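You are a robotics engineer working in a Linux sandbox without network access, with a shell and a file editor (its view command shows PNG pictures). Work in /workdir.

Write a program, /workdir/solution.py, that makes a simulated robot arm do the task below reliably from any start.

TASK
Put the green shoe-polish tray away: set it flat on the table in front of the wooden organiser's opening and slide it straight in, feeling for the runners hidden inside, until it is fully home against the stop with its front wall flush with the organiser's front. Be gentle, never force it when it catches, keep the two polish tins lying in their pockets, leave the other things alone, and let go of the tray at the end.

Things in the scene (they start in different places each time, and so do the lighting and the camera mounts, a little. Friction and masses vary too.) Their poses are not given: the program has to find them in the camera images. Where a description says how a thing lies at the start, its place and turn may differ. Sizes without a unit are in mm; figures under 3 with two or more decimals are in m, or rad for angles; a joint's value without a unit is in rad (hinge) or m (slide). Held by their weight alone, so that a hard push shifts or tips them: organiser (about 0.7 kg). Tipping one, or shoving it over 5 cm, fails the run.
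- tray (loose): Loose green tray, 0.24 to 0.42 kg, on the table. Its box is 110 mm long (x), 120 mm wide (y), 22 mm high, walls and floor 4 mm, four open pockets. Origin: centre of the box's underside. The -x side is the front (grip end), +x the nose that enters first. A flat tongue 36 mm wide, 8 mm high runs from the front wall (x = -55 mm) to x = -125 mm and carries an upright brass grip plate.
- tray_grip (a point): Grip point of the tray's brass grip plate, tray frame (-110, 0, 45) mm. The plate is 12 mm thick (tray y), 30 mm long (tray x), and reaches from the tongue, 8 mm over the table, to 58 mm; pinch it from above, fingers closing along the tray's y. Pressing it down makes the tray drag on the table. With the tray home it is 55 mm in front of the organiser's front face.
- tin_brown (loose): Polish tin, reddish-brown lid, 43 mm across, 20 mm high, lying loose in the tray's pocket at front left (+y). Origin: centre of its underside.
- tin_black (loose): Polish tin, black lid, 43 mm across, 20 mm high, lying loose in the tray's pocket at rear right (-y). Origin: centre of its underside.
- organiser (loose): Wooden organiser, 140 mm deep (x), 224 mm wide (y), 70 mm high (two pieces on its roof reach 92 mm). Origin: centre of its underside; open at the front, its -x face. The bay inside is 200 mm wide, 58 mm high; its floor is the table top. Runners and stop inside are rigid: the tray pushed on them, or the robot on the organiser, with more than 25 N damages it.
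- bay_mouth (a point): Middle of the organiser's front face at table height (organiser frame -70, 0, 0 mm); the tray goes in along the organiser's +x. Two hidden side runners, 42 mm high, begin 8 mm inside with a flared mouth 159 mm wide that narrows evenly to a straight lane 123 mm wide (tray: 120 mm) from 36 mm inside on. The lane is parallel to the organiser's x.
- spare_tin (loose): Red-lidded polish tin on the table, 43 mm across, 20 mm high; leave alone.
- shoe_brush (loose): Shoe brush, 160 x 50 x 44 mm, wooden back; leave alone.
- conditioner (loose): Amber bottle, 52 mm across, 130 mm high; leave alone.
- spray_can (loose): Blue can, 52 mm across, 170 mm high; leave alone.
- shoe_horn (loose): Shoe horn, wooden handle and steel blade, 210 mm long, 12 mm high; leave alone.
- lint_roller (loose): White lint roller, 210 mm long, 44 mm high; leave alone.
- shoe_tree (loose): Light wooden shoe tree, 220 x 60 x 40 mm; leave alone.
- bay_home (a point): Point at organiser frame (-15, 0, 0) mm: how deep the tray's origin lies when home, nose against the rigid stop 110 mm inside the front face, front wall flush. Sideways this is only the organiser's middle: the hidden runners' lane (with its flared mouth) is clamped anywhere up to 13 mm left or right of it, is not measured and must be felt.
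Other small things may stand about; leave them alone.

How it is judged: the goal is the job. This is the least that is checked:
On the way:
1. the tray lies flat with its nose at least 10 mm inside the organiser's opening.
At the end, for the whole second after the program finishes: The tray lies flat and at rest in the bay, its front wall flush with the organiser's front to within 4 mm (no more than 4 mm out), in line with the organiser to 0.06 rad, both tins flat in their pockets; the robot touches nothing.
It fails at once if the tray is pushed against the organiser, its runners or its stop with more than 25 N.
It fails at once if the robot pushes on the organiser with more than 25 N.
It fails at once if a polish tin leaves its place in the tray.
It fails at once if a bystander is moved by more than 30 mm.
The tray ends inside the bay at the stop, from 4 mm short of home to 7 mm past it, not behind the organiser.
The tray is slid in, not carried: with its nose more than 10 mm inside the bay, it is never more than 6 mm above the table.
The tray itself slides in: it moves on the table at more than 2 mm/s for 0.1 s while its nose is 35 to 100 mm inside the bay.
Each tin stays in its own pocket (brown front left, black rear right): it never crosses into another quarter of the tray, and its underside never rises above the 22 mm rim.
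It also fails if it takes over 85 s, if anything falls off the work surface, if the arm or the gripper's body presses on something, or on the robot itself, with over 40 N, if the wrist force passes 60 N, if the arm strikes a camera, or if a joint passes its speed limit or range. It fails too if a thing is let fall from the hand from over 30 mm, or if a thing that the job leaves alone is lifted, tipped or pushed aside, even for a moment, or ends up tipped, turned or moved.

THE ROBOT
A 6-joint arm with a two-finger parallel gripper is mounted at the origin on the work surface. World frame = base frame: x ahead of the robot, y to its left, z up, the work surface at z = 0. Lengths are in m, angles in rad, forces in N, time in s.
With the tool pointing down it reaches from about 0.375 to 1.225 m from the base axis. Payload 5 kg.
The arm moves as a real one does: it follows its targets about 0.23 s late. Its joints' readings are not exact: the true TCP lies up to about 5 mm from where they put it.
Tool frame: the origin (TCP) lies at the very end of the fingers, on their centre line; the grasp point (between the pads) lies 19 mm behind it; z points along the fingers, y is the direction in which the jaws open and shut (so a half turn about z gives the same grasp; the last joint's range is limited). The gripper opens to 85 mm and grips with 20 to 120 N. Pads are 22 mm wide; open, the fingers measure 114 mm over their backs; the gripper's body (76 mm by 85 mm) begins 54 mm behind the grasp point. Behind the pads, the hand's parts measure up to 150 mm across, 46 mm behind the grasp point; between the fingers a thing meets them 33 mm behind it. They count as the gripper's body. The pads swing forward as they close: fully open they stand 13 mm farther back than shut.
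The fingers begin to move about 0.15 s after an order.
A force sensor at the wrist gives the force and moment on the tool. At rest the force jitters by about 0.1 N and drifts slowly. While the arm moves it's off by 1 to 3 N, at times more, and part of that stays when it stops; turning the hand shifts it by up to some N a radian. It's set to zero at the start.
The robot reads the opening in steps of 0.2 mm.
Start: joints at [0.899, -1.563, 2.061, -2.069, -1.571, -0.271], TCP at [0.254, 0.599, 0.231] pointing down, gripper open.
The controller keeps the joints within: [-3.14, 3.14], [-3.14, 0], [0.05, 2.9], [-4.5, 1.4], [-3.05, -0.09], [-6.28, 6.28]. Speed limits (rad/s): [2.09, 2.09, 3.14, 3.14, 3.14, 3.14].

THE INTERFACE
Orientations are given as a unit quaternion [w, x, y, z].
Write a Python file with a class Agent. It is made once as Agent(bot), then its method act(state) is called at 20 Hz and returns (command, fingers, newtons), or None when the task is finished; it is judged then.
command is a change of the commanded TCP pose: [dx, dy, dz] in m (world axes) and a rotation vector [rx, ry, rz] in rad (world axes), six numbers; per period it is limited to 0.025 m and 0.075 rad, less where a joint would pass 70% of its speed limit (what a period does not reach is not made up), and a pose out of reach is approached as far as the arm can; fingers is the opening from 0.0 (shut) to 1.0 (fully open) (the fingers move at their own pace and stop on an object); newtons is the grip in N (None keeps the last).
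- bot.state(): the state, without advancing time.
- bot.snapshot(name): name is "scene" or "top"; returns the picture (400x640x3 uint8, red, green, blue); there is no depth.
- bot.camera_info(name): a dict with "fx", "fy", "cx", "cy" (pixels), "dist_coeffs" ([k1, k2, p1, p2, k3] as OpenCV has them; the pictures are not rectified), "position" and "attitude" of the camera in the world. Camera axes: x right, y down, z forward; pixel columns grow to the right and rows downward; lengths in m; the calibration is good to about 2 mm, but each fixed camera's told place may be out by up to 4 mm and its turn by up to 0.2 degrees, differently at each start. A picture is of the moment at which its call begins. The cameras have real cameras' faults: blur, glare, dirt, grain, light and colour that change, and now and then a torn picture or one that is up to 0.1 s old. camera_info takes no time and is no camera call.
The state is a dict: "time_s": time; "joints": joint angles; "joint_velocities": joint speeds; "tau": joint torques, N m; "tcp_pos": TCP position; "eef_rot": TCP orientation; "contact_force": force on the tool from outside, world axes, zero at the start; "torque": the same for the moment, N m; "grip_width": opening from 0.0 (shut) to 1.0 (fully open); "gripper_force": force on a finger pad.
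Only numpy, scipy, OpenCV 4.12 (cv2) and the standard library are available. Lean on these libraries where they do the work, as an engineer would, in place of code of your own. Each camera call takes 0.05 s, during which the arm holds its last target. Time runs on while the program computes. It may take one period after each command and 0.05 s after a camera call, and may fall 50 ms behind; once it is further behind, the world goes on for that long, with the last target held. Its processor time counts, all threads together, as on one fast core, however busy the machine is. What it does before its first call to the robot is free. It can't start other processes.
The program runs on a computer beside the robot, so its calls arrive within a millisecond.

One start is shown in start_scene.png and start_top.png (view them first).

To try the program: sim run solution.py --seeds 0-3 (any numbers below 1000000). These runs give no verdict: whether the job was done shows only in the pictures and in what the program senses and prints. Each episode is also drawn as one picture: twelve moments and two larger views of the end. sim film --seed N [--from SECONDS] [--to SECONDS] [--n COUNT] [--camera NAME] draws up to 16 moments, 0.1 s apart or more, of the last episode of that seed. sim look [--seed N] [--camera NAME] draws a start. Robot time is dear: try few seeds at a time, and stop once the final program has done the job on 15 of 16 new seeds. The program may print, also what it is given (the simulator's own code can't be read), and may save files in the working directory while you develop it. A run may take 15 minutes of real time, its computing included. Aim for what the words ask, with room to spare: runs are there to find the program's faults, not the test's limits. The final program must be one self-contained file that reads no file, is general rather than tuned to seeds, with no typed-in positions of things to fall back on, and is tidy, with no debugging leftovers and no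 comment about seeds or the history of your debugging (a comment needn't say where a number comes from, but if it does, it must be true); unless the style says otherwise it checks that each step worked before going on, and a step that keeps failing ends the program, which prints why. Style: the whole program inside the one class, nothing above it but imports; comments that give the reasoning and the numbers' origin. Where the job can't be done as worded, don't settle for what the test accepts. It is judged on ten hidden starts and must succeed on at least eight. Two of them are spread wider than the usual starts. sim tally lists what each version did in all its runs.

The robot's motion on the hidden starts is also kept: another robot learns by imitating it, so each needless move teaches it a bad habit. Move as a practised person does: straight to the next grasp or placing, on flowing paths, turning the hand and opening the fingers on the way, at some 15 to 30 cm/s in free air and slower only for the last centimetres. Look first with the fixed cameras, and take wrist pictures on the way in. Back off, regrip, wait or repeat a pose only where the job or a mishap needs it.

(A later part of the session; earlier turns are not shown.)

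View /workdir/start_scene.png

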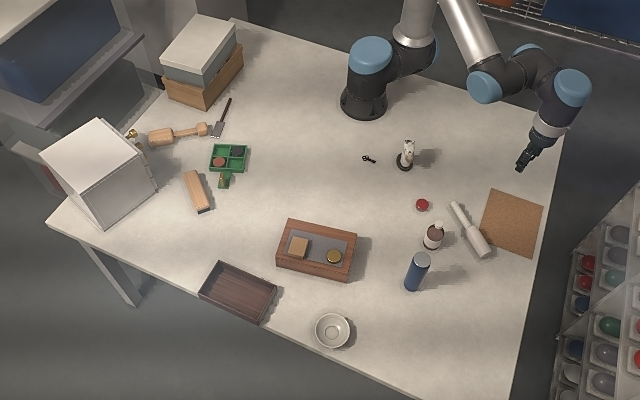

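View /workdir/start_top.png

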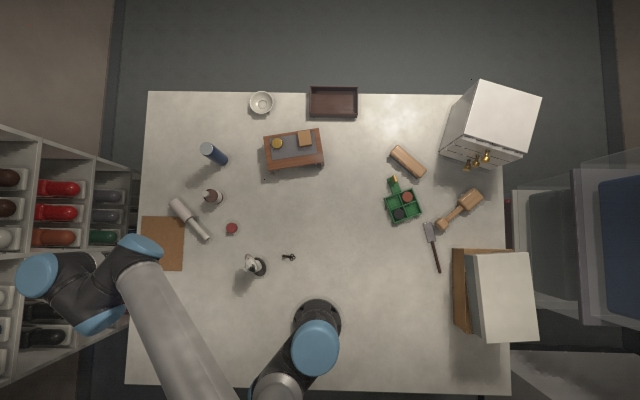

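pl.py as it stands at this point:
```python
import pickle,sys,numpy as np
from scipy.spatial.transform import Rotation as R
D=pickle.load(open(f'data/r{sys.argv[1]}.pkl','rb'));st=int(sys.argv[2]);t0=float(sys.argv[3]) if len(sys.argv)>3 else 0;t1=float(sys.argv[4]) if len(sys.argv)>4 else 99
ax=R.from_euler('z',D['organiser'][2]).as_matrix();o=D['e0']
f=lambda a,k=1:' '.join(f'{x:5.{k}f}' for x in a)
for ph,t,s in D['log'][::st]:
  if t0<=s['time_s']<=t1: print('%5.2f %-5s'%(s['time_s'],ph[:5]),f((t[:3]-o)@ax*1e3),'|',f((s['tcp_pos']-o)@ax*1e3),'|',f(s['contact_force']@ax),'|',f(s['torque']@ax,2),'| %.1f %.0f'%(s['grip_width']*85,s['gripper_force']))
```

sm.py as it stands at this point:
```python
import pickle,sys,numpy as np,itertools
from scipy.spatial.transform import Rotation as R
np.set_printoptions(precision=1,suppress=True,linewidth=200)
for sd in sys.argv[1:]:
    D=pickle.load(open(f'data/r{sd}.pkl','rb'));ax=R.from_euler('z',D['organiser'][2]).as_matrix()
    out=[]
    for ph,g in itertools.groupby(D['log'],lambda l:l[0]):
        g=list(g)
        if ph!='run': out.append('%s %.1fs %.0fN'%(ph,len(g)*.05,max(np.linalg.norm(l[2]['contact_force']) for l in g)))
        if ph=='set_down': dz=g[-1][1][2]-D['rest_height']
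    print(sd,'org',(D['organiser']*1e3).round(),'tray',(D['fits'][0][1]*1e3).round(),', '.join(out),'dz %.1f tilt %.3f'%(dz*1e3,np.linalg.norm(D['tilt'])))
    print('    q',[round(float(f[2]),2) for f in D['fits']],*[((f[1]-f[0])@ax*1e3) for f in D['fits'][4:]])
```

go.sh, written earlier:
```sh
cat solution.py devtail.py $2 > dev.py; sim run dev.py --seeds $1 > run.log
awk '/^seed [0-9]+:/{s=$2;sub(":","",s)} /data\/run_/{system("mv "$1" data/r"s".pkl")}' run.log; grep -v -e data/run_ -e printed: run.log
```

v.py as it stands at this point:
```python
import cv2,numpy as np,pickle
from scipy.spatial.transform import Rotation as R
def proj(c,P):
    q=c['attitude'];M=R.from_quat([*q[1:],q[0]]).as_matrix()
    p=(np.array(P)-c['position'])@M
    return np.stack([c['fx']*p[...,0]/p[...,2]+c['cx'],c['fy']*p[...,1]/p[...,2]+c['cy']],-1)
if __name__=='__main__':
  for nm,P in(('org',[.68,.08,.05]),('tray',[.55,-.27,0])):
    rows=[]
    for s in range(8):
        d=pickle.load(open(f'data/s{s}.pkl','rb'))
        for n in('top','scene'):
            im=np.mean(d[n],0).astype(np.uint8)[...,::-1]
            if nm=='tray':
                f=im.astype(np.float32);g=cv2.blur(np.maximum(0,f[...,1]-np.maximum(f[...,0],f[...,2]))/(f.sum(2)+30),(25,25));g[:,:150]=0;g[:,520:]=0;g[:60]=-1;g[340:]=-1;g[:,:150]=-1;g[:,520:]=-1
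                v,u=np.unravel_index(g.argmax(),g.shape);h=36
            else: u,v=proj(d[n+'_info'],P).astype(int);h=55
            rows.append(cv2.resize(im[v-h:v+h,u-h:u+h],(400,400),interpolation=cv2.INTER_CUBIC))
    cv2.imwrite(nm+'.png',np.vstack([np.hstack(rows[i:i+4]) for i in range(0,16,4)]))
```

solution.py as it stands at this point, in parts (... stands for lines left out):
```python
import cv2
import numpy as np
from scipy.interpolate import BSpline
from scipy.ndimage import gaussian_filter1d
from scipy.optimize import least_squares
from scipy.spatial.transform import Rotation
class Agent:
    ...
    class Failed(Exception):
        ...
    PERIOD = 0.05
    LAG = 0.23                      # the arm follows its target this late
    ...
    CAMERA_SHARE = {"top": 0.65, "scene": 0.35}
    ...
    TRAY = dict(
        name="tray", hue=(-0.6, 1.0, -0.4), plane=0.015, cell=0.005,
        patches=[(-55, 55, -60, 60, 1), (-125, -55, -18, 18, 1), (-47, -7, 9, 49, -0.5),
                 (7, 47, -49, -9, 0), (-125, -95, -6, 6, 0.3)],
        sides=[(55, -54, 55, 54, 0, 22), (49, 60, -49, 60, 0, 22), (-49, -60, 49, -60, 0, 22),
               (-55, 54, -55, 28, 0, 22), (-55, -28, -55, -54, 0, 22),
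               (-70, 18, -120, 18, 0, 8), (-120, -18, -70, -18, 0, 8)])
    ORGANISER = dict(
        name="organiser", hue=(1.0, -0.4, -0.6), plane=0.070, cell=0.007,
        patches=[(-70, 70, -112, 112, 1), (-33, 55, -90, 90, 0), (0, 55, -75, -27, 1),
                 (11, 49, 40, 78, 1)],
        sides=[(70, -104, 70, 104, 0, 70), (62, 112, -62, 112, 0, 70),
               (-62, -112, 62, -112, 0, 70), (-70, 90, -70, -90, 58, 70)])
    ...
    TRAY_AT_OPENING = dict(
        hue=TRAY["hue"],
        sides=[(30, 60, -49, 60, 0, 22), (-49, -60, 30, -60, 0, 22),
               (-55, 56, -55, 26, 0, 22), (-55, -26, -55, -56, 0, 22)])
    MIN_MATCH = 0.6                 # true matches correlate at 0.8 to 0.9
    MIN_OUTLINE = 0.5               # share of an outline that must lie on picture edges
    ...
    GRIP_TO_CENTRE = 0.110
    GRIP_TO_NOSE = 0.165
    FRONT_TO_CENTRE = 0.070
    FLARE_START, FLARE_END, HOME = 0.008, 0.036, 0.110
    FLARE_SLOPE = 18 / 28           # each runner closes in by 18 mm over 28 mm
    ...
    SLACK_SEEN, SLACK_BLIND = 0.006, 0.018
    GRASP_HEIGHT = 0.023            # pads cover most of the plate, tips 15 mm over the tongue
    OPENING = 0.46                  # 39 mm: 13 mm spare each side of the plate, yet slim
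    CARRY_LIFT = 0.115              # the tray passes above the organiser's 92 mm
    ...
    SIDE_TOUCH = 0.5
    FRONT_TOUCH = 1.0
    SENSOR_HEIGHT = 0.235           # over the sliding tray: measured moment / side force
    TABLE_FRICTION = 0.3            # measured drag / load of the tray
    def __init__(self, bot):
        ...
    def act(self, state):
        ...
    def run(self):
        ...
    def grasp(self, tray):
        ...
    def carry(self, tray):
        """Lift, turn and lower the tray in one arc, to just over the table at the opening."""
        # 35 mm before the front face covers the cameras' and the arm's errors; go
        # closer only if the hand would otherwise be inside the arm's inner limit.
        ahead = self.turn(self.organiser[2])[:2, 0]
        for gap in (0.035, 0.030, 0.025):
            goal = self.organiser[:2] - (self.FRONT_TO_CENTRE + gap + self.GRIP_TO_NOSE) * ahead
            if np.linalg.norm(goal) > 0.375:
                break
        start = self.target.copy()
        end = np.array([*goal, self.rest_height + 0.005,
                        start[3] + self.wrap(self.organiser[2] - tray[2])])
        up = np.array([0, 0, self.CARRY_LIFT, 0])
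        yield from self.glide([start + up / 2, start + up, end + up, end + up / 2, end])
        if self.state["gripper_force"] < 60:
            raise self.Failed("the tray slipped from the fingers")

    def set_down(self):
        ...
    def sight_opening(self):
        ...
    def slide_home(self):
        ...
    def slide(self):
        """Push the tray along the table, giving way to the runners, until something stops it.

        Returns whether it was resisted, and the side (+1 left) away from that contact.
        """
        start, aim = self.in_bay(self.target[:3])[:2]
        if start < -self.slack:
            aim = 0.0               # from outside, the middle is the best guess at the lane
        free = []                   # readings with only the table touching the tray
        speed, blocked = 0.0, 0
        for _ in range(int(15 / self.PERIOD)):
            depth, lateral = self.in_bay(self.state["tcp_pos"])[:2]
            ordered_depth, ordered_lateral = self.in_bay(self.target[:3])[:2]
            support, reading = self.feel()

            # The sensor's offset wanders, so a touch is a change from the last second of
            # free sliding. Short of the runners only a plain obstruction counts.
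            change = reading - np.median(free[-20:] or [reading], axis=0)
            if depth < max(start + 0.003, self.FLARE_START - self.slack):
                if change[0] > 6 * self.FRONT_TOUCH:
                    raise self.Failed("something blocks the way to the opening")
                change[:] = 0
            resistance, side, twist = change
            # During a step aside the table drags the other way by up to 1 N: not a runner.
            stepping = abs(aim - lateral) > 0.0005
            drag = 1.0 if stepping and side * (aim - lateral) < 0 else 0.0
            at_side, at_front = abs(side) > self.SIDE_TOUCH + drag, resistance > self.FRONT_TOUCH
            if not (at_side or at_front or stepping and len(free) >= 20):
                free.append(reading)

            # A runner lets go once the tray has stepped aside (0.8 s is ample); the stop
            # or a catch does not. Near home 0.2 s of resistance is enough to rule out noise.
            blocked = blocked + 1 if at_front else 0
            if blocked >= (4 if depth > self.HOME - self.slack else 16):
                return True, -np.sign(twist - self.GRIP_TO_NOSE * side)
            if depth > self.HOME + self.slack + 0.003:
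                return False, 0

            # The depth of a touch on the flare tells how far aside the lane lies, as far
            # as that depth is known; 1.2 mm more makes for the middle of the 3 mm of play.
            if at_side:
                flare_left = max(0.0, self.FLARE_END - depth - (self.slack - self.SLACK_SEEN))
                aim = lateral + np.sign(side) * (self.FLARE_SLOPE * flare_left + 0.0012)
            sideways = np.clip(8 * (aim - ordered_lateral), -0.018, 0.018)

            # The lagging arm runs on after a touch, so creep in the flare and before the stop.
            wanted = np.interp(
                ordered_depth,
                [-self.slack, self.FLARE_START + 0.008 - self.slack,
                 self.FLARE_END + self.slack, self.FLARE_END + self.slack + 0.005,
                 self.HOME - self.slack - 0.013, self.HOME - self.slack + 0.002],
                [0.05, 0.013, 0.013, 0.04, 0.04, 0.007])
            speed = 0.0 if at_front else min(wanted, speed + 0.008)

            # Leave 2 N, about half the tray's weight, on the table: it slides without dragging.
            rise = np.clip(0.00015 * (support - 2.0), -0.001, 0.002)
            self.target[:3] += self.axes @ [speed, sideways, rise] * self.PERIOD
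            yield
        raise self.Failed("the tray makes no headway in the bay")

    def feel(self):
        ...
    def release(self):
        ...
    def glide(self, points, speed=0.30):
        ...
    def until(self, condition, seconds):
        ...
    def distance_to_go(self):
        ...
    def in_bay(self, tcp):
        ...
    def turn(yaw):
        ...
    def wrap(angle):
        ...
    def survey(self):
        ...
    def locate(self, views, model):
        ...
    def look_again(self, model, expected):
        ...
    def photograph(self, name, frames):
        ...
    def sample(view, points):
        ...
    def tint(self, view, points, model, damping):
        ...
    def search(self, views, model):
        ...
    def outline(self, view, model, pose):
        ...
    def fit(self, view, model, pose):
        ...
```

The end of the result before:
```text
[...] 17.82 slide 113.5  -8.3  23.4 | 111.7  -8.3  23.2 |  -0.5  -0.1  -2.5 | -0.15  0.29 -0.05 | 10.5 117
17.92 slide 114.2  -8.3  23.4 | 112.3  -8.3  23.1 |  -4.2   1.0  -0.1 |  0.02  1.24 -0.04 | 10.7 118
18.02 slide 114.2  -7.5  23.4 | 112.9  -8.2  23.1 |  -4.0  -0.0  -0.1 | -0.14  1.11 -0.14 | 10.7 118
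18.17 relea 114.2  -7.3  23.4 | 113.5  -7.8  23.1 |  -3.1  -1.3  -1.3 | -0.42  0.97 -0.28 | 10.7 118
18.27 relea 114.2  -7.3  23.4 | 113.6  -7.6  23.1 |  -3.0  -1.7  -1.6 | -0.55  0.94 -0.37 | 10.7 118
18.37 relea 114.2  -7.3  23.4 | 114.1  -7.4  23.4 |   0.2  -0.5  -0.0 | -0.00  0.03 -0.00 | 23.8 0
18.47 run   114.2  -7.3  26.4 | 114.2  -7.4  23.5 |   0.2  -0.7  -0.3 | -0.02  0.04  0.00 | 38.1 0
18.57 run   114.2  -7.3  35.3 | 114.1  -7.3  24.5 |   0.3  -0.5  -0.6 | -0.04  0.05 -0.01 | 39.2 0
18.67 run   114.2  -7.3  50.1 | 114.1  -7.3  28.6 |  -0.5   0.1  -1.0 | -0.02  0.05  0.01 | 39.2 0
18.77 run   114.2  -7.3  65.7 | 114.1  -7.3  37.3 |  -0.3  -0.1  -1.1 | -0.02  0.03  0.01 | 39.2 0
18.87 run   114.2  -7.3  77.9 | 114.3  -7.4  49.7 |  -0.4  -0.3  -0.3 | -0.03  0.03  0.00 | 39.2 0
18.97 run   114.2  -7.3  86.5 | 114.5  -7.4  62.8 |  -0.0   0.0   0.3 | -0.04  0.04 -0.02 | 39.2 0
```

```bash
cd /workdir; python3 pl.py 8 2 7.6 12.5; python3 pl.py 5 1 4.2 4.9; cat > lv.py <<'E'
import pickle,sys,numpy as np
from scipy.spatial.transform import Rotation as R
np.set_printoptions(precision=3,suppress=True,linewidth=200)
for sd in sys.argv[1:]:
    D=pickle.load(open(f'data/r{sd}.pkl','rb'));ax=R.from_euler('z',D['organiser'][2]).as_matrix();L=D['log']
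    W=lambda g:np.array([[*(l[2]['contact_force']@ax),*(l[2]['torque']@ax)] for l in g])
    h=W([l for l in L if l[0]=='set_down'][4:12]).mean(0)
    g=[l for l in L if l[0]=='slide' and .06<((l[2]['tcp_pos']-D['e0'])@ax)[0]<.104]
    w=W(g);d=w.mean(0)-h
    z=lambda l:R.from_quat(l[2]['eef_rot'],scalar_first=True).apply([0,0,1])[:2]
    res=-w[:,0]-.3*w[:,2]; side=.3*w[:,1]+.7*w[:,3]/.235
    stop=W([l for l in L if l[0]=='slide'][-2:]).mean(0)-w.mean(0)
    print(sd,'support %.1f+-%.1f mu %.2f at x %.0f'%(d[2],w[:,2].std(),-d[0]/d[2],-(d[4]+.235*d[0])/d[2]*1e3),z([l for l in L if l[0]=='set_down'][8]),'noise %.2f %.2f stop %.1f'%(res.std(),side.std(),-stop[0]-.3*stop[2]),'lane %.1f'%((g[-1][2]['tcp_pos']-D['e0'])@ax*1e3)[1])
E
python3 lv.py 3 5 6 8 9 10
```

```text
 7.67 set_d -34.8   2.8  26.1 | -35.2   2.9  26.8 |   1.8   1.0  -3.3 | -0.01  0.37  0.02 | 10.5 117
 7.78 set_d -34.8   2.8  25.7 | -35.2   2.9  26.4 |   1.7   1.0  -3.3 | -0.01  0.37  0.03 | 10.5 117
 7.88 set_d -34.8   2.8  25.3 | -35.2   2.9  26.0 |   1.9   1.0  -3.4 | -0.01  0.32  0.03 | 10.5 117
 7.97 set_d -34.8   2.8  24.9 | -35.2   2.9  25.6 |   1.8   0.7  -3.2 | -0.05  0.33  0.04 | 10.5 117
 8.07 set_d -34.8   2.8  24.5 | -35.2   2.9  25.2 |   1.7   0.4  -3.2 | -0.06  0.39  0.02 | 10.5 117
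 8.18 set_d -34.8   2.8  24.1 | -35.2   2.9  24.8 |   1.7   0.7  -3.3 |  0.03  0.34  0.02 | 10.5 117
 8.28 set_d -34.8   2.8  23.7 | -35.2   2.9  24.4 |   1.9   0.8  -3.6 | -0.00  0.33  0.04 | 10.5 117
 8.38 set_d -34.8   2.8  23.3 | -35.1   2.9  24.0 |   1.5   0.5  -2.4 | -0.10  0.26  0.03 | 10.5 117
 8.47 set_d -34.8   2.8  22.9 | -35.0   2.9  23.7 |   1.5   0.9  -1.5 | -0.11  0.17  0.02 | 10.5 117
 8.57 set_d -34.8   2.8  22.5 | -34.9   2.8  23.4 |   0.7   1.2   2.3 | -0.13  0.23  0.03 | 10.5 118
 8.72 slide -34.4   1.9  23.7 | -34.7   2.7  23.3 |   2.6   0.1   0.5 | -0.44 -0.05  0.03 | 10.5 118
 8.82 slide -32.4   0.7  23.8 | -34.7   2.5  23.4 |   1.4   1.7   0.1 |  0.01  0.21  0.07 | 10.5 117
 8.93 slide -28.8   0.2  23.8 | -34.0   1.8  23.5 |   1.4   1.4  -1.6 | -0.06  0.20  0.06 | 10.5 117
 9.03 slide -23.9   0.1  23.8 | -32.0   1.1  23.6 |   1.4   0.8  -1.8 | -0.10  0.20  0.01 | 10.5 117
 9.12 slide -18.9   0.0  23.8 | -28.6   0.6  23.6 |   1.3   0.1  -1.4 | -0.09  0.23  0.03 | 10.5 117
 9.22 slide -13.9   0.0  23.8 | -24.4   0.3  23.6 |   0.9   0.7  -2.0 | -0.11  0.23  0.02 | 10.5 117
 9.32 slide  -8.9   0.0  23.8 | -19.7   0.1  23.7 |   1.2   0.8  -1.7 | -0.10  0.24  0.04 | 10.5 117
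 9.43 slide  -3.9   0.0  23.8 | -14.8   0.1  23.7 |   1.3   1.0  -2.5 | -0.11  0.16  0.00 | 10.5 117
 9.53 slide   0.3   0.0  23.7 |  -9.9   0.0  23.7 |   0.6   1.5  -1.9 | -0.09  0.19  0.02 | 10.5 117
 9.62 slide   3.7   0.0  23.7 |  -5.2   0.0  23.7 |   1.4   0.6  -1.7 | -0.13  0.20  0.01 | 10.5 117
 9.72 slide   6.3   0.0  23.7 |  -1.0   0.0  23.7 |   1.4   0.9  -1.4 | -0.11  0.10 -0.02 | 10.5 117
 9.82 slide   8.3   0.0  23.7 |   2.5   0.0  23.7 |   1.6   0.7  -1.0 | -0.15  0.18  0.05 | 10.5 117
 9.93 slide   9.9   0.0  23.7 |   5.2   0.0  23.6 |   1.6   1.0  -1.4 | -0.15  0.11 -0.02 | 10.5 117
10.03 slide  11.2   0.0  23.7 |   7.4   0.0  23.6 |   1.0   0.8  -1.3 | -0.14  0.18  0.03 | 10.5 117
10.12 slide  12.5   0.0  23.7 |   9.2   0.0  23.6 |   0.8   0.9  -1.2 | -0.16  0.18  0.01 | 10.5 117
10.22 slide  13.8   0.0  23.7 |  10.7   0.0  23.6 |   1.0   0.7  -1.2 | -0.15  0.19 -0.00 | 10.5 117
10.32 slide  15.1   0.0  23.7 |  12.1   0.0  23.6 |   1.4   0.5  -1.3 | -0.21  0.15  0.01 | 10.5 117
10.43 slide  16.4   0.0  23.7 |  13.4   0.0  23.6 |   1.1   0.9  -1.3 | -0.14  0.17  0.01 | 10.5 117
10.53 slide  17.7   0.0  23.7 |  14.7   0.0  23.6 |   1.2   1.1  -1.4 | -0.12  0.11 -0.04 | 10.5 117
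10.62 slide  19.0   0.0  23.7 |  16.1   0.0  23.6 |   1.3   0.9  -1.0 | -0.15  0.14  0.00 | 10.5 117
10.72 slide  20.3   0.0  23.7 |  17.4   0.0  23.6 |   1.0   0.6  -1.0 | -0.15  0.21  0.04 | 10.5 117
10.82 slide  21.6   0.0  23.8 |  18.7   0.0  23.7 |   1.3   0.8  -1.2 | -0.15  0.16 -0.02 | 10.5 117
10.93 slide  22.9   0.0  23.8 |  20.0   0.0  23.7 |   0.9   0.5  -1.3 | -0.13  0.20  0.02 | 10.5 117
11.03 slide  24.2   0.0  23.8 |  21.2   0.0  23.7 |   0.8   1.3  -1.0 | -0.07  0.30  0.04 | 10.5 117
11.12 slide  24.9   0.9  23.8 |  22.4   0.1  23.6 |  -0.4   2.0   0.0 |  0.11  0.54  0.10 | 10.5 117
11.22 slide  24.9   2.7  23.8 |  23.6   0.4  23.6 |  -0.1   1.6  -0.4 | -0.01  0.47  0.08 | 10.5 117
11.32 slide  25.3   4.5  23.8 |  24.3   1.3  23.7 |   1.6   0.3  -1.6 | -0.28  0.05 -0.04 | 10.5 117
11.43 slide  26.6   6.3  23.8 |  24.7   2.7  23.7 |   1.5   0.4  -1.7 | -0.30  0.07 -0.02 | 10.5 117
11.53 slide  27.9   8.1  23.8 |  25.4   4.3  23.7 |   1.9   0.1  -1.9 | -0.26  0.05 -0.08 | 10.5 117
11.62 slide  29.2   9.0  23.8 |  26.4   6.0  23.7 |   1.9   0.3  -1.8 | -0.26  0.10 -0.06 | 10.5 117
11.72 slide  30.5   9.4  23.8 |  27.6   7.5  23.7 |   1.5   0.4  -1.4 | -0.25  0.12 -0.03 | 10.5 117
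11.82 slide  31.8   9.5  23.8 |  28.8   8.5  23.7 |   1.3   0.3  -1.3 | -0.23  0.13 -0.03 | 10.5 117
11.93 slide  33.1   9.5  23.8 |  30.1   9.0  23.7 |   1.3   0.5  -1.3 | -0.21  0.14 -0.03 | 10.5 117
12.03 slide  34.4   9.5  23.8 |  31.4   9.3  23.7 |   1.1   0.5  -1.3 | -0.17  0.14 -0.02 | 10.5 117
12.12 slide  35.7   9.5  23.8 |  32.7   9.5  23.7 |   0.8   0.8  -1.3 | -0.15  0.14 -0.00 | 10.5 117
12.22 slide  37.0   9.5  23.8 |  34.0   9.5  23.7 |   1.4   0.9  -1.4 | -0.15  0.15  0.00 | 10.5 117
12.32 slide  38.3   9.5  23.8 |  35.3   9.5  23.7 |   1.1   1.1  -1.1 | -0.14  0.16  0.01 | 10.5 117
12.43 slide  39.6   9.5  23.8 |  36.6   9.6  23.7 |   1.1   0.7  -1.2 | -0.16  0.16 -0.00 | 10.5 117
 4.22 grasp -26.9 -209.3  23.0 | -27.0 -209.3  23.8 |  -0.1  -0.8   0.1 | -0.08  0.03 -0.00 | 39.2 0
 4.27 grasp -26.9 -209.3  23.0 | -26.9 -209.3  23.5 |  -0.1  -0.7  -0.1 | -0.08  0.02  0.00 | 33.2 0
 4.32 grasp -26.9 -209.3  23.0 | -26.9 -209.3  23.3 |  -0.2  -0.8  -0.1 | -0.08  0.01 -0.00 | 25.9 0
 4.37 grasp -26.9 -209.3  23.0 | -26.9 -209.3  23.2 |  -0.1  -0.7   0.1 | -0.07  0.01 -0.01 | 18.4 0
 4.42 grasp -26.9 -209.3  23.0 | -26.9 -209.3  23.1 |  -6.6   2.2  19.8 |  0.59  1.78 -0.07 | 11.8 27
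 4.47 grasp -26.9 -209.3  23.0 | -26.6 -209.5  23.3 |  -2.2   0.6  10.5 |  0.21  0.64 -0.06 | 10.5 117
 4.52 carry -26.9 -209.3  24.0 | -26.6 -209.5  23.3 |  -4.0   1.4  13.4 |  0.48  1.20 -0.08 | 10.5 118
 4.57 carry -26.9 -209.3  25.9 | -26.6 -209.5  23.4 |   0.8  -0.7   3.5 | -0.14 -0.12 -0.04 | 10.5 117
 4.62 carry -26.9 -209.3  29.5 | -26.8 -209.4  23.5 |   0.3  -0.8  -2.2 | -0.16 -0.02  0.01 | 10.5 117
 4.67 carry -26.9 -209.3  34.5 | -27.1 -209.2  24.0 |   0.4  -0.7  -3.8 |  0.04  0.17  0.02 | 10.5 117
 4.72 carry -26.9 -209.2  41.0 | -27.3 -209.1  25.4 |  -0.4  -0.5  -5.0 |  0.20  0.39 -0.02 | 10.5 117
 4.77 carry -26.9 -209.1  48.9 | -27.4 -209.0  27.8 |  -0.5  -0.4  -5.3 |  0.25  0.38 -0.04 | 10.5 117
 4.82 carry -26.9 -208.9  58.3 | -27.4 -209.0  31.4 |  -0.5  -0.5  -6.0 |  0.19  0.39  0.03 | 10.5 117
 4.87 carry -27.0 -208.2  69.1 | -27.3 -208.9  36.2 |  -0.9  -0.5  -5.5 |  0.19  0.36 -0.00 | 10.5 117
3 support 2.3+-0.3 mu 0.29 at x 114 [-0.001  0.   ] noise 0.33 0.10 stop 2.5 lane -8.3
5 support 2.1+-0.3 mu 0.35 at x 175 [-0.001  0.   ] noise 0.21 0.09 stop 2.1 lane -12.8
6 support 2.5+-0.4 mu 0.35 at x 127 [-0.001  0.   ] noise 0.18 0.14 stop 2.5 lane 9.6
8 support 2.5+-0.2 mu 0.24 at x 135 [-0.001  0.   ] noise 0.27 0.09 stop 1.9 lane 10.8
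9 support 2.3+-0.2 mu 0.24 at x 119 [-0.001  0.   ] noise 0.22 0.06 stop 2.6 lane 4.4
10 support 2.3+-0.3 mu 0.23 at x 120 [-0.001  0.   ] noise 0.23 0.07 stop 2.0 lane 0.0
```

```bash
cd /workdir; python3 - <<'E'
s=open('solution.py').read()
def rep(a,b):
    global s
    assert s.count(a)==1,a
    s=s.replace(a,b)
rep('''            blocked = blocked + 1 if at_front else 0
            if blocked >= (4 if depth > self.HOME - self.slack else 16):''','''            near_home = depth > self.HOME - self.slack
            blocked = blocked + 1 if at_front else 0
            if blocked >= (4 if near_home else 16):''')
rep("            if at_side:\n","            if at_side and not (near_home and at_front):\n")
rep("            speed = 0.0 if at_front else min(wanted, speed + 0.008)\n","""            caught = blocked > 1 or (at_front and at_side)      # a lone reading may be noise
            speed = 0.0 if caught else min(wanted, speed + 0.008)
""")
rep("at_front or stepping and len(free) >= 20):","at_front or (stepping and len(free) >= 20)):")
open('solution.py','w').write(s)
E
cat > cl.py <<'E'
import numpy as np,pickle,cv2
from solution import Agent
rng=np.random.default_rng(0);res=[]
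P=np.array([[x,y,0] for x in np.linspace(.055,.165,5) for y in np.linspace(-.06,.06,5)]+[[-.015,.018,0],[-.015,-.018,0]])
def dist(Q,o,lo,hi):
    q=(Q-[*o[:2],0])@Agent.turn(o[2]);return np.linalg.norm(q-np.clip(q,lo,hi),axis=1).min()
for i in range(500):
    o=np.array([rng.uniform(.62,.75),rng.uniform(-.06,.2),rng.uniform(-.35,.35)]);t=np.array([rng.uniform(.46,.65),rng.uniform(-.34,-.08),rng.uniform(-np.pi,np.pi)])
    g=t[:2]-.11*Agent.turn(t[2])[:2,0];Q0=P@Agent.turn(t[2]).T+[*g,0]
    if dist(Q0,o,[-.07,-.112,0],[.07,.112,.07])<.03: continue
    a=Agent.__new__(Agent);a.state=dict(contact_force=np.zeros(3),gripper_force=100,tcp_pos=np.zeros(3));a.target=np.array([.254,.599,.231,1.17]);R=[]
    try:
        for _ in a.grasp(t): R.append(a.target.copy())
    except a.Failed: pass
    R=np.array(R)
    a.target=np.array([*g,.023,t[2]]);a.organiser=o;a.rest_height=.023;c=a.target.copy();m=1;sw=0;T=[]
    for _ in a.carry(t):
        T.append(a.target.copy());c+=(a.target-c)*.25;Q=P@Agent.turn(c[3]).T+c[:3]-[0,0,.023]
        m=min(m,dist(Q,o,[-.07,-.112,0],[.07,.112,.07]),dist(Q,o,[0,-.08,0],[.055,.08,.092]))
        if Q[0,2]<.048 and len(T)<20: sw=np.linalg.norm((Q-Q0)[:,:2],axis=1).max()
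    T=np.array(T);q6=np.abs(np.diff(np.arctan2(T[:,1],T[:,0])-np.arcsin(.174/np.hypot(T[:,0],T[:,1]))-T[:,3])).max()/.05
    res.append([m,sw,np.hypot(T[:,0],T[:,1]).min(),np.hypot(R[:,0],R[:,1]).min(),R[R[:,1]>.1,2].min(),q6])
print('clear,sweep,r carry,r reach,z,q6');print(np.percentile(res,[0,5,50,95,100],axis=0).round(3))
class Bot:
    def __init__(s,d): s.d=d;s.k=0
    def camera_info(s,n): return s.d[n+'_info']
    def snapshot(s,n): s.k+=1;return s.d[n][s.k%4]
E=[]
for s in range(12):
    d=pickle.load(open(f'data/s{s}.pkl','rb'));a=Agent.__new__(Agent);a.bot=Bot(d);t,o,osc=a.survey()
    for n in ('top','scene'):
      for p in (t,o):
        v=a.photograph(n,1);q=(np.array([*p[:2]+rng.normal(0,.04,2),0])-v['position'])@v['axes'];u,w=v['fx']*q[0]/q[2]+v['cx'],v['fy']*q[1]/q[2]+v['cy']
        Y,X=np.mgrid[:400,:640];al=(.8*np.exp(-((X-u)**2+(Y-w)**2)/2/25**2))[...,None]
        e=dict(d);e[n]=[(im*(1-al)+al*(np.array([125,128,132])+rng.normal(0,3,im.shape))).clip(0,255).astype(np.uint8) for im in d[n]];a.bot=Bot(e)
        try:
            r=a.survey();E.append([[np.linalg.norm((x-y)[:2]),abs(a.wrap(x[2]-y[2]))] for x,y in zip(r,(t,o,osc))])
        except a.Failed as x: print(s,n,x)
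        a.bot=Bot(d)
print((np.percentile(E,[50,90,100],axis=0)*1e3).round(1).reshape(3,-1))
E
python3 cl.py
```

View /workdir/pics/film_24_9.png

```text
clear,sweep,r carry,r reach,z,q6
[[7.000e-03 1.000e-03 3.660e-01 3.610e-01 2.010e-01 7.200e-02]
 [1.200e-02 3.000e-03 3.760e-01 3.960e-01 2.120e-01 2.790e-01]
 [2.200e-02 5.000e-03 4.320e-01 4.560e-01 2.220e-01 1.129e+00]
 [3.500e-02 9.000e-03 4.950e-01 5.140e-01 2.260e-01 1.663e+00]
 [3.600e-02 1.100e-02 5.620e-01 5.540e-01 2.260e-01 1.837e+00]]
[[ 0.2  1.2  0.1  0.4  0.   0.1]
 [ 1.4  4.   1.   2.2  0.7  2.2]
 [ 7.9 13.8  3.3  4.4  1.9  9.7]]
```

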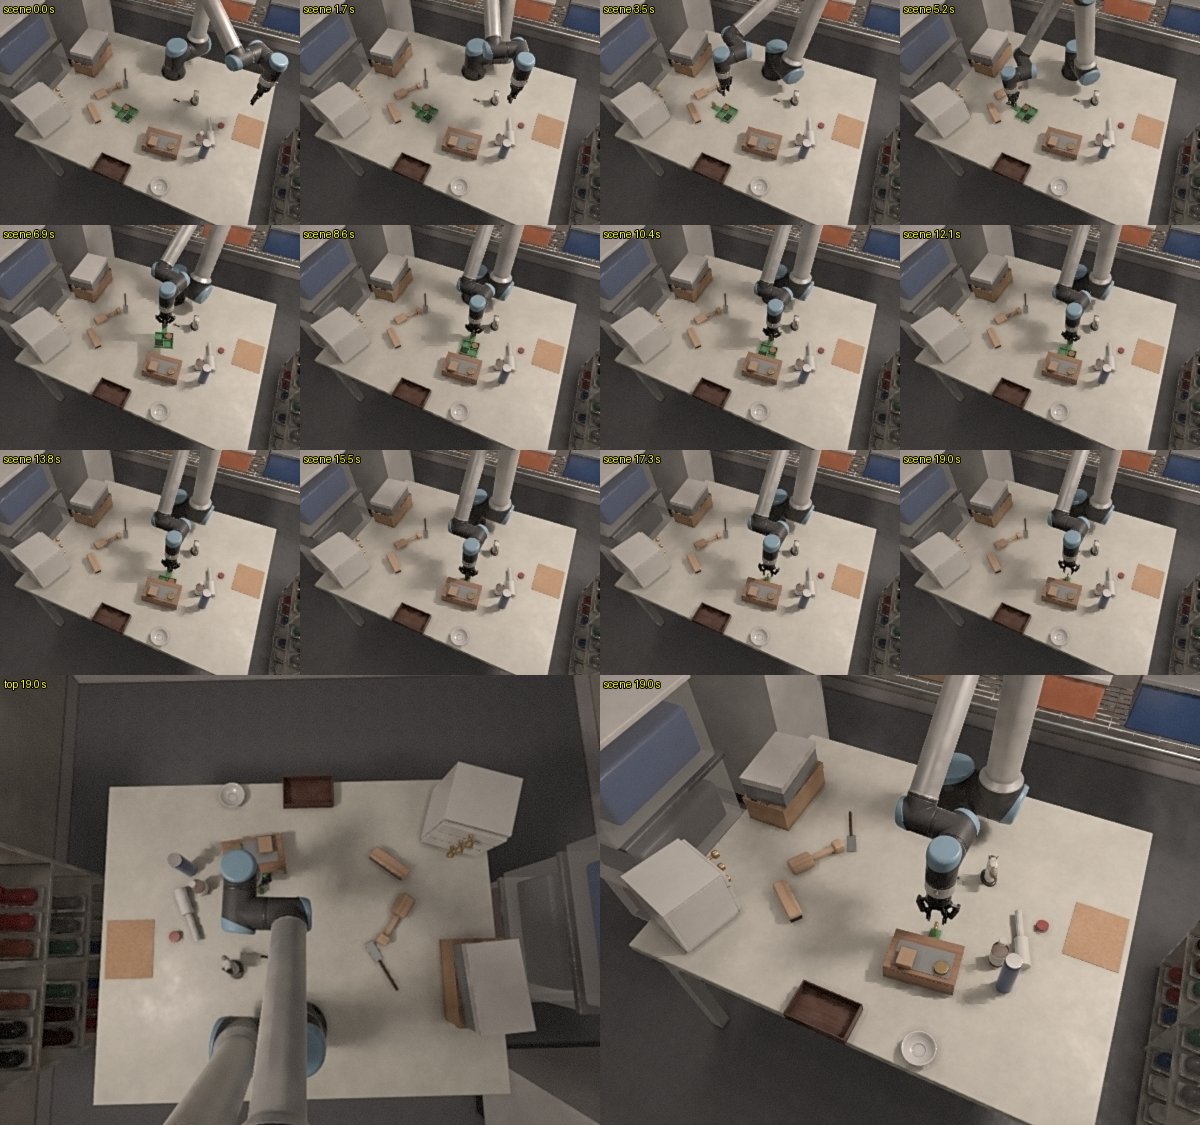

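```bash
cd /workdir; python3 - <<'E'
s=open('solution.py').read()
a="        yield from self.glide([start + up / 2, start + up, end + up, end + up / 2, end])\n"
assert a in s
s=s.replace(a,"""        # The arc's ends are steep, so the tray swings only when it is above its neighbours.
        yield from self.glide([start + 0.7 * up, start + up,
                               end + up, end + 0.9 * up, end + 0.5 * up, end])
""")
open('solution.py','w').write(s)
E
python3 cl.py | head -6
cat > x2.py <<'E'
B2=Agent
class Agent(B2):
    def sight_opening(s):
        super().sight_opening(); s.entry+=s.axes[:,1]*.010
E
cat > x3.py <<'E'
B2=Agent
class Agent(B2):
    n=0
    def look_again(s,m,e): return None
    def survey(s):
        t,o,c=super().survey(); s.n+=1
        if s.n==1: t[:2]-=.035*s.turn(t[2])[:2,0]
        return t,o,c
E
bash go.sh 5 x2.py; python3 sm.py 5; python3 pl.py 5 3 9.3 16; bash go.sh 0 x3.py; python3 sm.py 0; python3 lv.py 0
```

```text
clear,sweep,r carry,r reach,z,q6
[[1.600e-02 0.000e+00 3.660e-01 3.610e-01 2.010e-01 7.500e-02]
 [2.100e-02 1.000e-03 3.760e-01 3.960e-01 2.120e-01 2.980e-01]
 [3.100e-02 2.000e-03 4.320e-01 4.560e-01 2.220e-01 1.139e+00]
 [3.500e-02 4.000e-03 4.950e-01 5.140e-01 2.260e-01 1.708e+00]
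 [3.500e-02 5.000e-03 5.620e-01 5.540e-01 2.260e-01 1.858e+00]]
seed 5: ran (21.22 s, 0.07 s of it while the program computed)
  peaks (forces smoothed over 0.04 s; joint_speed as a share of its limit): {'wrist_N': 15.38, 'joint_speed': 0.41}
    The tray caught 11 mm in; easing back.
    The tray is home against the stop, 109 mm in.
seed 5 drawn, picture: /workdir/pics/film_25_5.png
1 run
5 org [ 699.   89. 6197.] tray [ 500. -168. 5536.] grasp 4.1s 21N, carry 2.1s 14N, set_down 1.7s 16N, slide 2.3s 4N, slide_home 0.6s 3N, slide 7.5s 4N, release 0.2s 3N dz 0.3 tilt 0.002
    q [0.91, 0.79, 0.99, 0.8, 0.65, 0.74, 0.77] [ 0.3 -1.8  5.8] [ 2.7  0.2 -3.4] [  3.9   0.6 -20.7]
 9.42 slide   9.2  -0.0  23.8 |   3.9  -0.1  23.6 |  -0.4  -0.7  -2.6 | -0.19  0.23 -0.08 | 10.5 117
 9.57 slide  11.2  -0.0  23.8 |   7.4  -0.0  23.6 |  -0.5  -1.0  -2.3 | -0.18  0.26 -0.05 | 10.5 117
 9.72 slide  13.2  -0.0  23.8 |   9.9  -0.0  23.6 |  -0.2  -0.9  -2.3 | -0.19  0.27 -0.03 | 10.5 117
 9.87 slide  14.5  -0.0  23.8 |  11.8   0.0  23.5 |  -3.2  -0.5   0.1 | -0.15  0.90  0.13 | 10.5 118
10.02 slide  14.5  -0.0  23.8 |  13.3   0.0  23.6 |  -2.9  -0.5  -0.7 | -0.07  0.86  0.17 | 10.5 118
10.17 slide  14.5  -0.0  23.9 |  13.8   0.0  23.6 |  -2.8  -0.4  -1.3 | -0.04  0.85  0.19 | 10.5 117
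10.32 slide  14.5   2.7  23.9 |  14.0   0.3  23.6 |  -1.9  -1.6  -2.0 | -0.35  0.63  0.03 | 10.5 117
10.47 slide  14.5   5.4  23.9 |  14.1   1.9  23.6 |  -1.7  -1.7  -2.2 | -0.46  0.58 -0.07 | 10.5 117
10.67 slide  12.7   5.3  23.9 |  14.1   4.8  23.7 |  -1.4  -1.8  -2.3 | -0.43  0.54 -0.06 | 10.5 117
10.82 slide   9.0   3.3  23.9 |  13.0   5.1  23.7 |   0.5  -0.8  -2.9 | -0.12  0.10  0.03 | 10.5 117
10.97 slide   6.5   1.9  23.9 |  10.1   3.9  23.7 |   0.4  -0.6  -2.7 | -0.11  0.13 -0.00 | 10.5 117
11.12 slide   6.5   1.9  23.9 |   7.5   2.6  23.7 |   0.5  -0.8  -2.8 | -0.09  0.13  0.00 | 10.5 117
11.27 slide   7.7   1.9  23.9 |   6.6   2.1  23.7 |   0.3  -0.9  -3.0 | -0.15  0.13  0.02 | 10.5 117
11.42 slide  10.9   1.9  23.9 |   7.2   1.9  23.7 |  -0.3  -0.5  -2.6 | -0.10  0.26 -0.03 | 10.5 117
11.57 slide  13.2   1.9  23.9 |   9.5   1.9  23.7 |  -0.3  -1.0  -2.7 | -0.17  0.30  0.00 | 10.5 117
11.72 slide  15.1   1.9  23.9 |  11.9   1.9  23.7 |  -0.6  -0.9  -2.3 | -0.14  0.27 -0.04 | 10.5 117
11.87 slide  17.1   1.9  23.9 |  14.0   1.9  23.7 |  -2.0  -1.5  -1.9 | -0.30  0.65 -0.03 | 10.5 117
12.02 slide  17.1  -0.8  23.9 |  15.6   1.6  23.6 |  -2.8  -0.0  -1.0 |  0.02  0.82  0.20 | 10.5 117
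12.17 slide  17.1  -3.5  23.9 |  16.3  -0.0  23.6 |  -2.3   0.2  -1.5 |  0.12  0.69  0.26 | 10.5 117
12.32 slide  17.1  -6.2  23.9 |  16.6  -2.4  23.6 |  -2.7   0.3  -1.7 |  0.12  0.71  0.27 | 10.5 117
12.47 slide  17.5  -9.0  23.9 |  16.8  -5.1  23.7 |   0.2  -0.2  -2.9 | -0.04  0.20  0.01 | 10.5 117
12.62 slide  19.4 -11.7  23.9 |  17.2  -7.7  23.7 |  -0.3  -0.8  -2.4 | -0.11  0.26  0.01 | 10.5 117
12.77 slide  21.3 -14.2  23.9 |  18.5 -10.4  23.7 |  -0.4  -0.5  -2.5 | -0.04  0.25  0.01 | 10.5 117
12.92 slide  23.3 -15.0  23.9 |  20.3 -12.9  23.7 |  -0.3  -0.8  -2.7 | -0.09  0.25  0.01 | 10.5 117
13.07 slide  25.2 -15.2  23.9 |  22.2 -14.4  23.7 |  -0.4  -0.9  -2.7 | -0.12  0.26 -0.03 | 10.5 117
13.22 slide  27.2 -15.3  23.9 |  24.1 -15.0  23.7 |  -0.5  -1.0  -2.8 | -0.16  0.26 -0.03 | 10.5 117
13.37 slide  29.1 -15.3  23.9 |  26.1 -15.2  23.7 |  -0.3  -0.9  -2.6 | -0.16  0.27 -0.04 | 10.5 117
13.52 slide  31.1 -15.3  23.8 |  28.0 -15.2  23.7 |  -0.6  -1.1  -2.6 | -0.16  0.27 -0.04 | 10.5 117
13.67 slide  33.0 -15.3  23.8 |  30.0 -15.3  23.7 |  -0.6  -1.1  -2.6 | -0.18  0.27 -0.05 | 10.5 117
13.82 slide  35.0 -15.3  23.8 |  31.9 -15.3  23.7 |  -0.4  -0.9  -2.5 | -0.18  0.28 -0.06 | 10.5 117
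13.97 slide  36.9 -15.3  23.8 |  33.9 -15.3  23.7 |  -0.5  -1.0  -2.0 | -0.20  0.26 -0.04 | 10.5 117
14.12 slide  38.2 -17.1  23.8 |  35.7 -15.4  23.6 |  -2.4  -1.8  -1.3 | -0.54  0.67 -0.17 | 10.5 117
14.27 slide  38.6 -18.1  23.9 |  37.2 -16.5  23.6 |  -0.8  -1.0  -2.3 | -0.22  0.34 -0.04 | 10.5 117
14.42 slide  40.6 -18.3  23.9 |  38.1 -17.6  23.7 |  -0.4  -0.8  -2.4 | -0.10  0.27 -0.01 | 10.5 117
14.57 slide  42.5 -18.4  23.8 |  39.6 -18.1  23.7 |  -1.4  -1.4  -2.2 | -0.32  0.48 -0.08 | 10.5 117
14.72 slide  43.2 -19.2  23.9 |  41.3 -18.5  23.6 |  -2.1  -2.0  -1.6 | -0.54  0.65 -0.14 | 10.5 117
14.87 slide  43.2 -19.8  23.9 |  42.4 -19.0  23.6 |  -2.0  -1.8  -1.4 | -0.44  0.58 -0.10 | 10.5 117
15.02 slide  44.2 -20.2  23.9 |  42.8 -19.5  23.7 |  -1.1  -0.9  -1.8 | -0.22  0.35 -0.05 | 10.5 117
15.17 slide  46.5 -20.4  23.9 |  43.6 -20.0  23.7 |  -1.6  -1.4  -2.0 | -0.31  0.48 -0.08 | 10.5 117
15.32 slide  47.7 -21.2  23.9 |  45.3 -20.4  23.6 |  -2.5  -1.6  -1.8 | -0.43  0.75 -0.06 | 10.5 117
15.47 slide  48.9 -21.5  23.9 |  46.8 -20.9  23.7 |  -0.7  -0.6  -2.6 | -0.09  0.29 -0.03 | 10.5 117
15.62 slide  53.7 -21.6  23.9 |  48.2 -21.3  23.7 |  -0.9  -0.6  -2.7 | -0.15  0.33 -0.03 | 10.5 117
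15.77 slide  59.7 -21.6  23.9 |  51.8 -21.4  23.7 |  -0.8  -1.0  -2.5 | -0.18  0.31 -0.04 | 10.5 117
15.92 slide  65.7 -21.7  23.9 |  57.0 -21.6  23.7 |  -1.2  -1.1  -2.4 | -0.16  0.30 -0.04 | 10.5 117
seed 0: ran (33.29 s, 0.14 s of it while the program computed)
  peaks (forces smoothed over 0.04 s; joint_speed as a share of its limit): {'wrist_N': 16.83, 'joint_speed': 0.39}
    The tray cannot be made out at the opening; going by feel alone.
    The tray is home against the stop, 112 mm in.
seed 0 drawn, picture: /workdir/pics/film_26_0.png
1 run
0 org [ 708.   93. 6089.] tray [ 583. -274. 5918.] grasp 6.6s 3N, release 0.4s 2N, grasp 4.5s 7N, carry 2.6s 7N, set_down 1.7s 17N, slide 10.3s 17N, release 0.2s 4N dz 0.2 tilt 0.003
    q [0.87, 0.88, 0.99, 0.99, 0.87, 0.91, 0.99, 0.99] [ 2.8  1.2 53.2] [-8.7 -1.  56.6] [ 3.5 -3.3 17.1] [-7.6 -5.1 13.1]
0 support 2.3+-0.4 mu 0.28 at x 131 [-0.001  0.   ] noise 0.16 0.17 stop 2.7 lane 3.8
```

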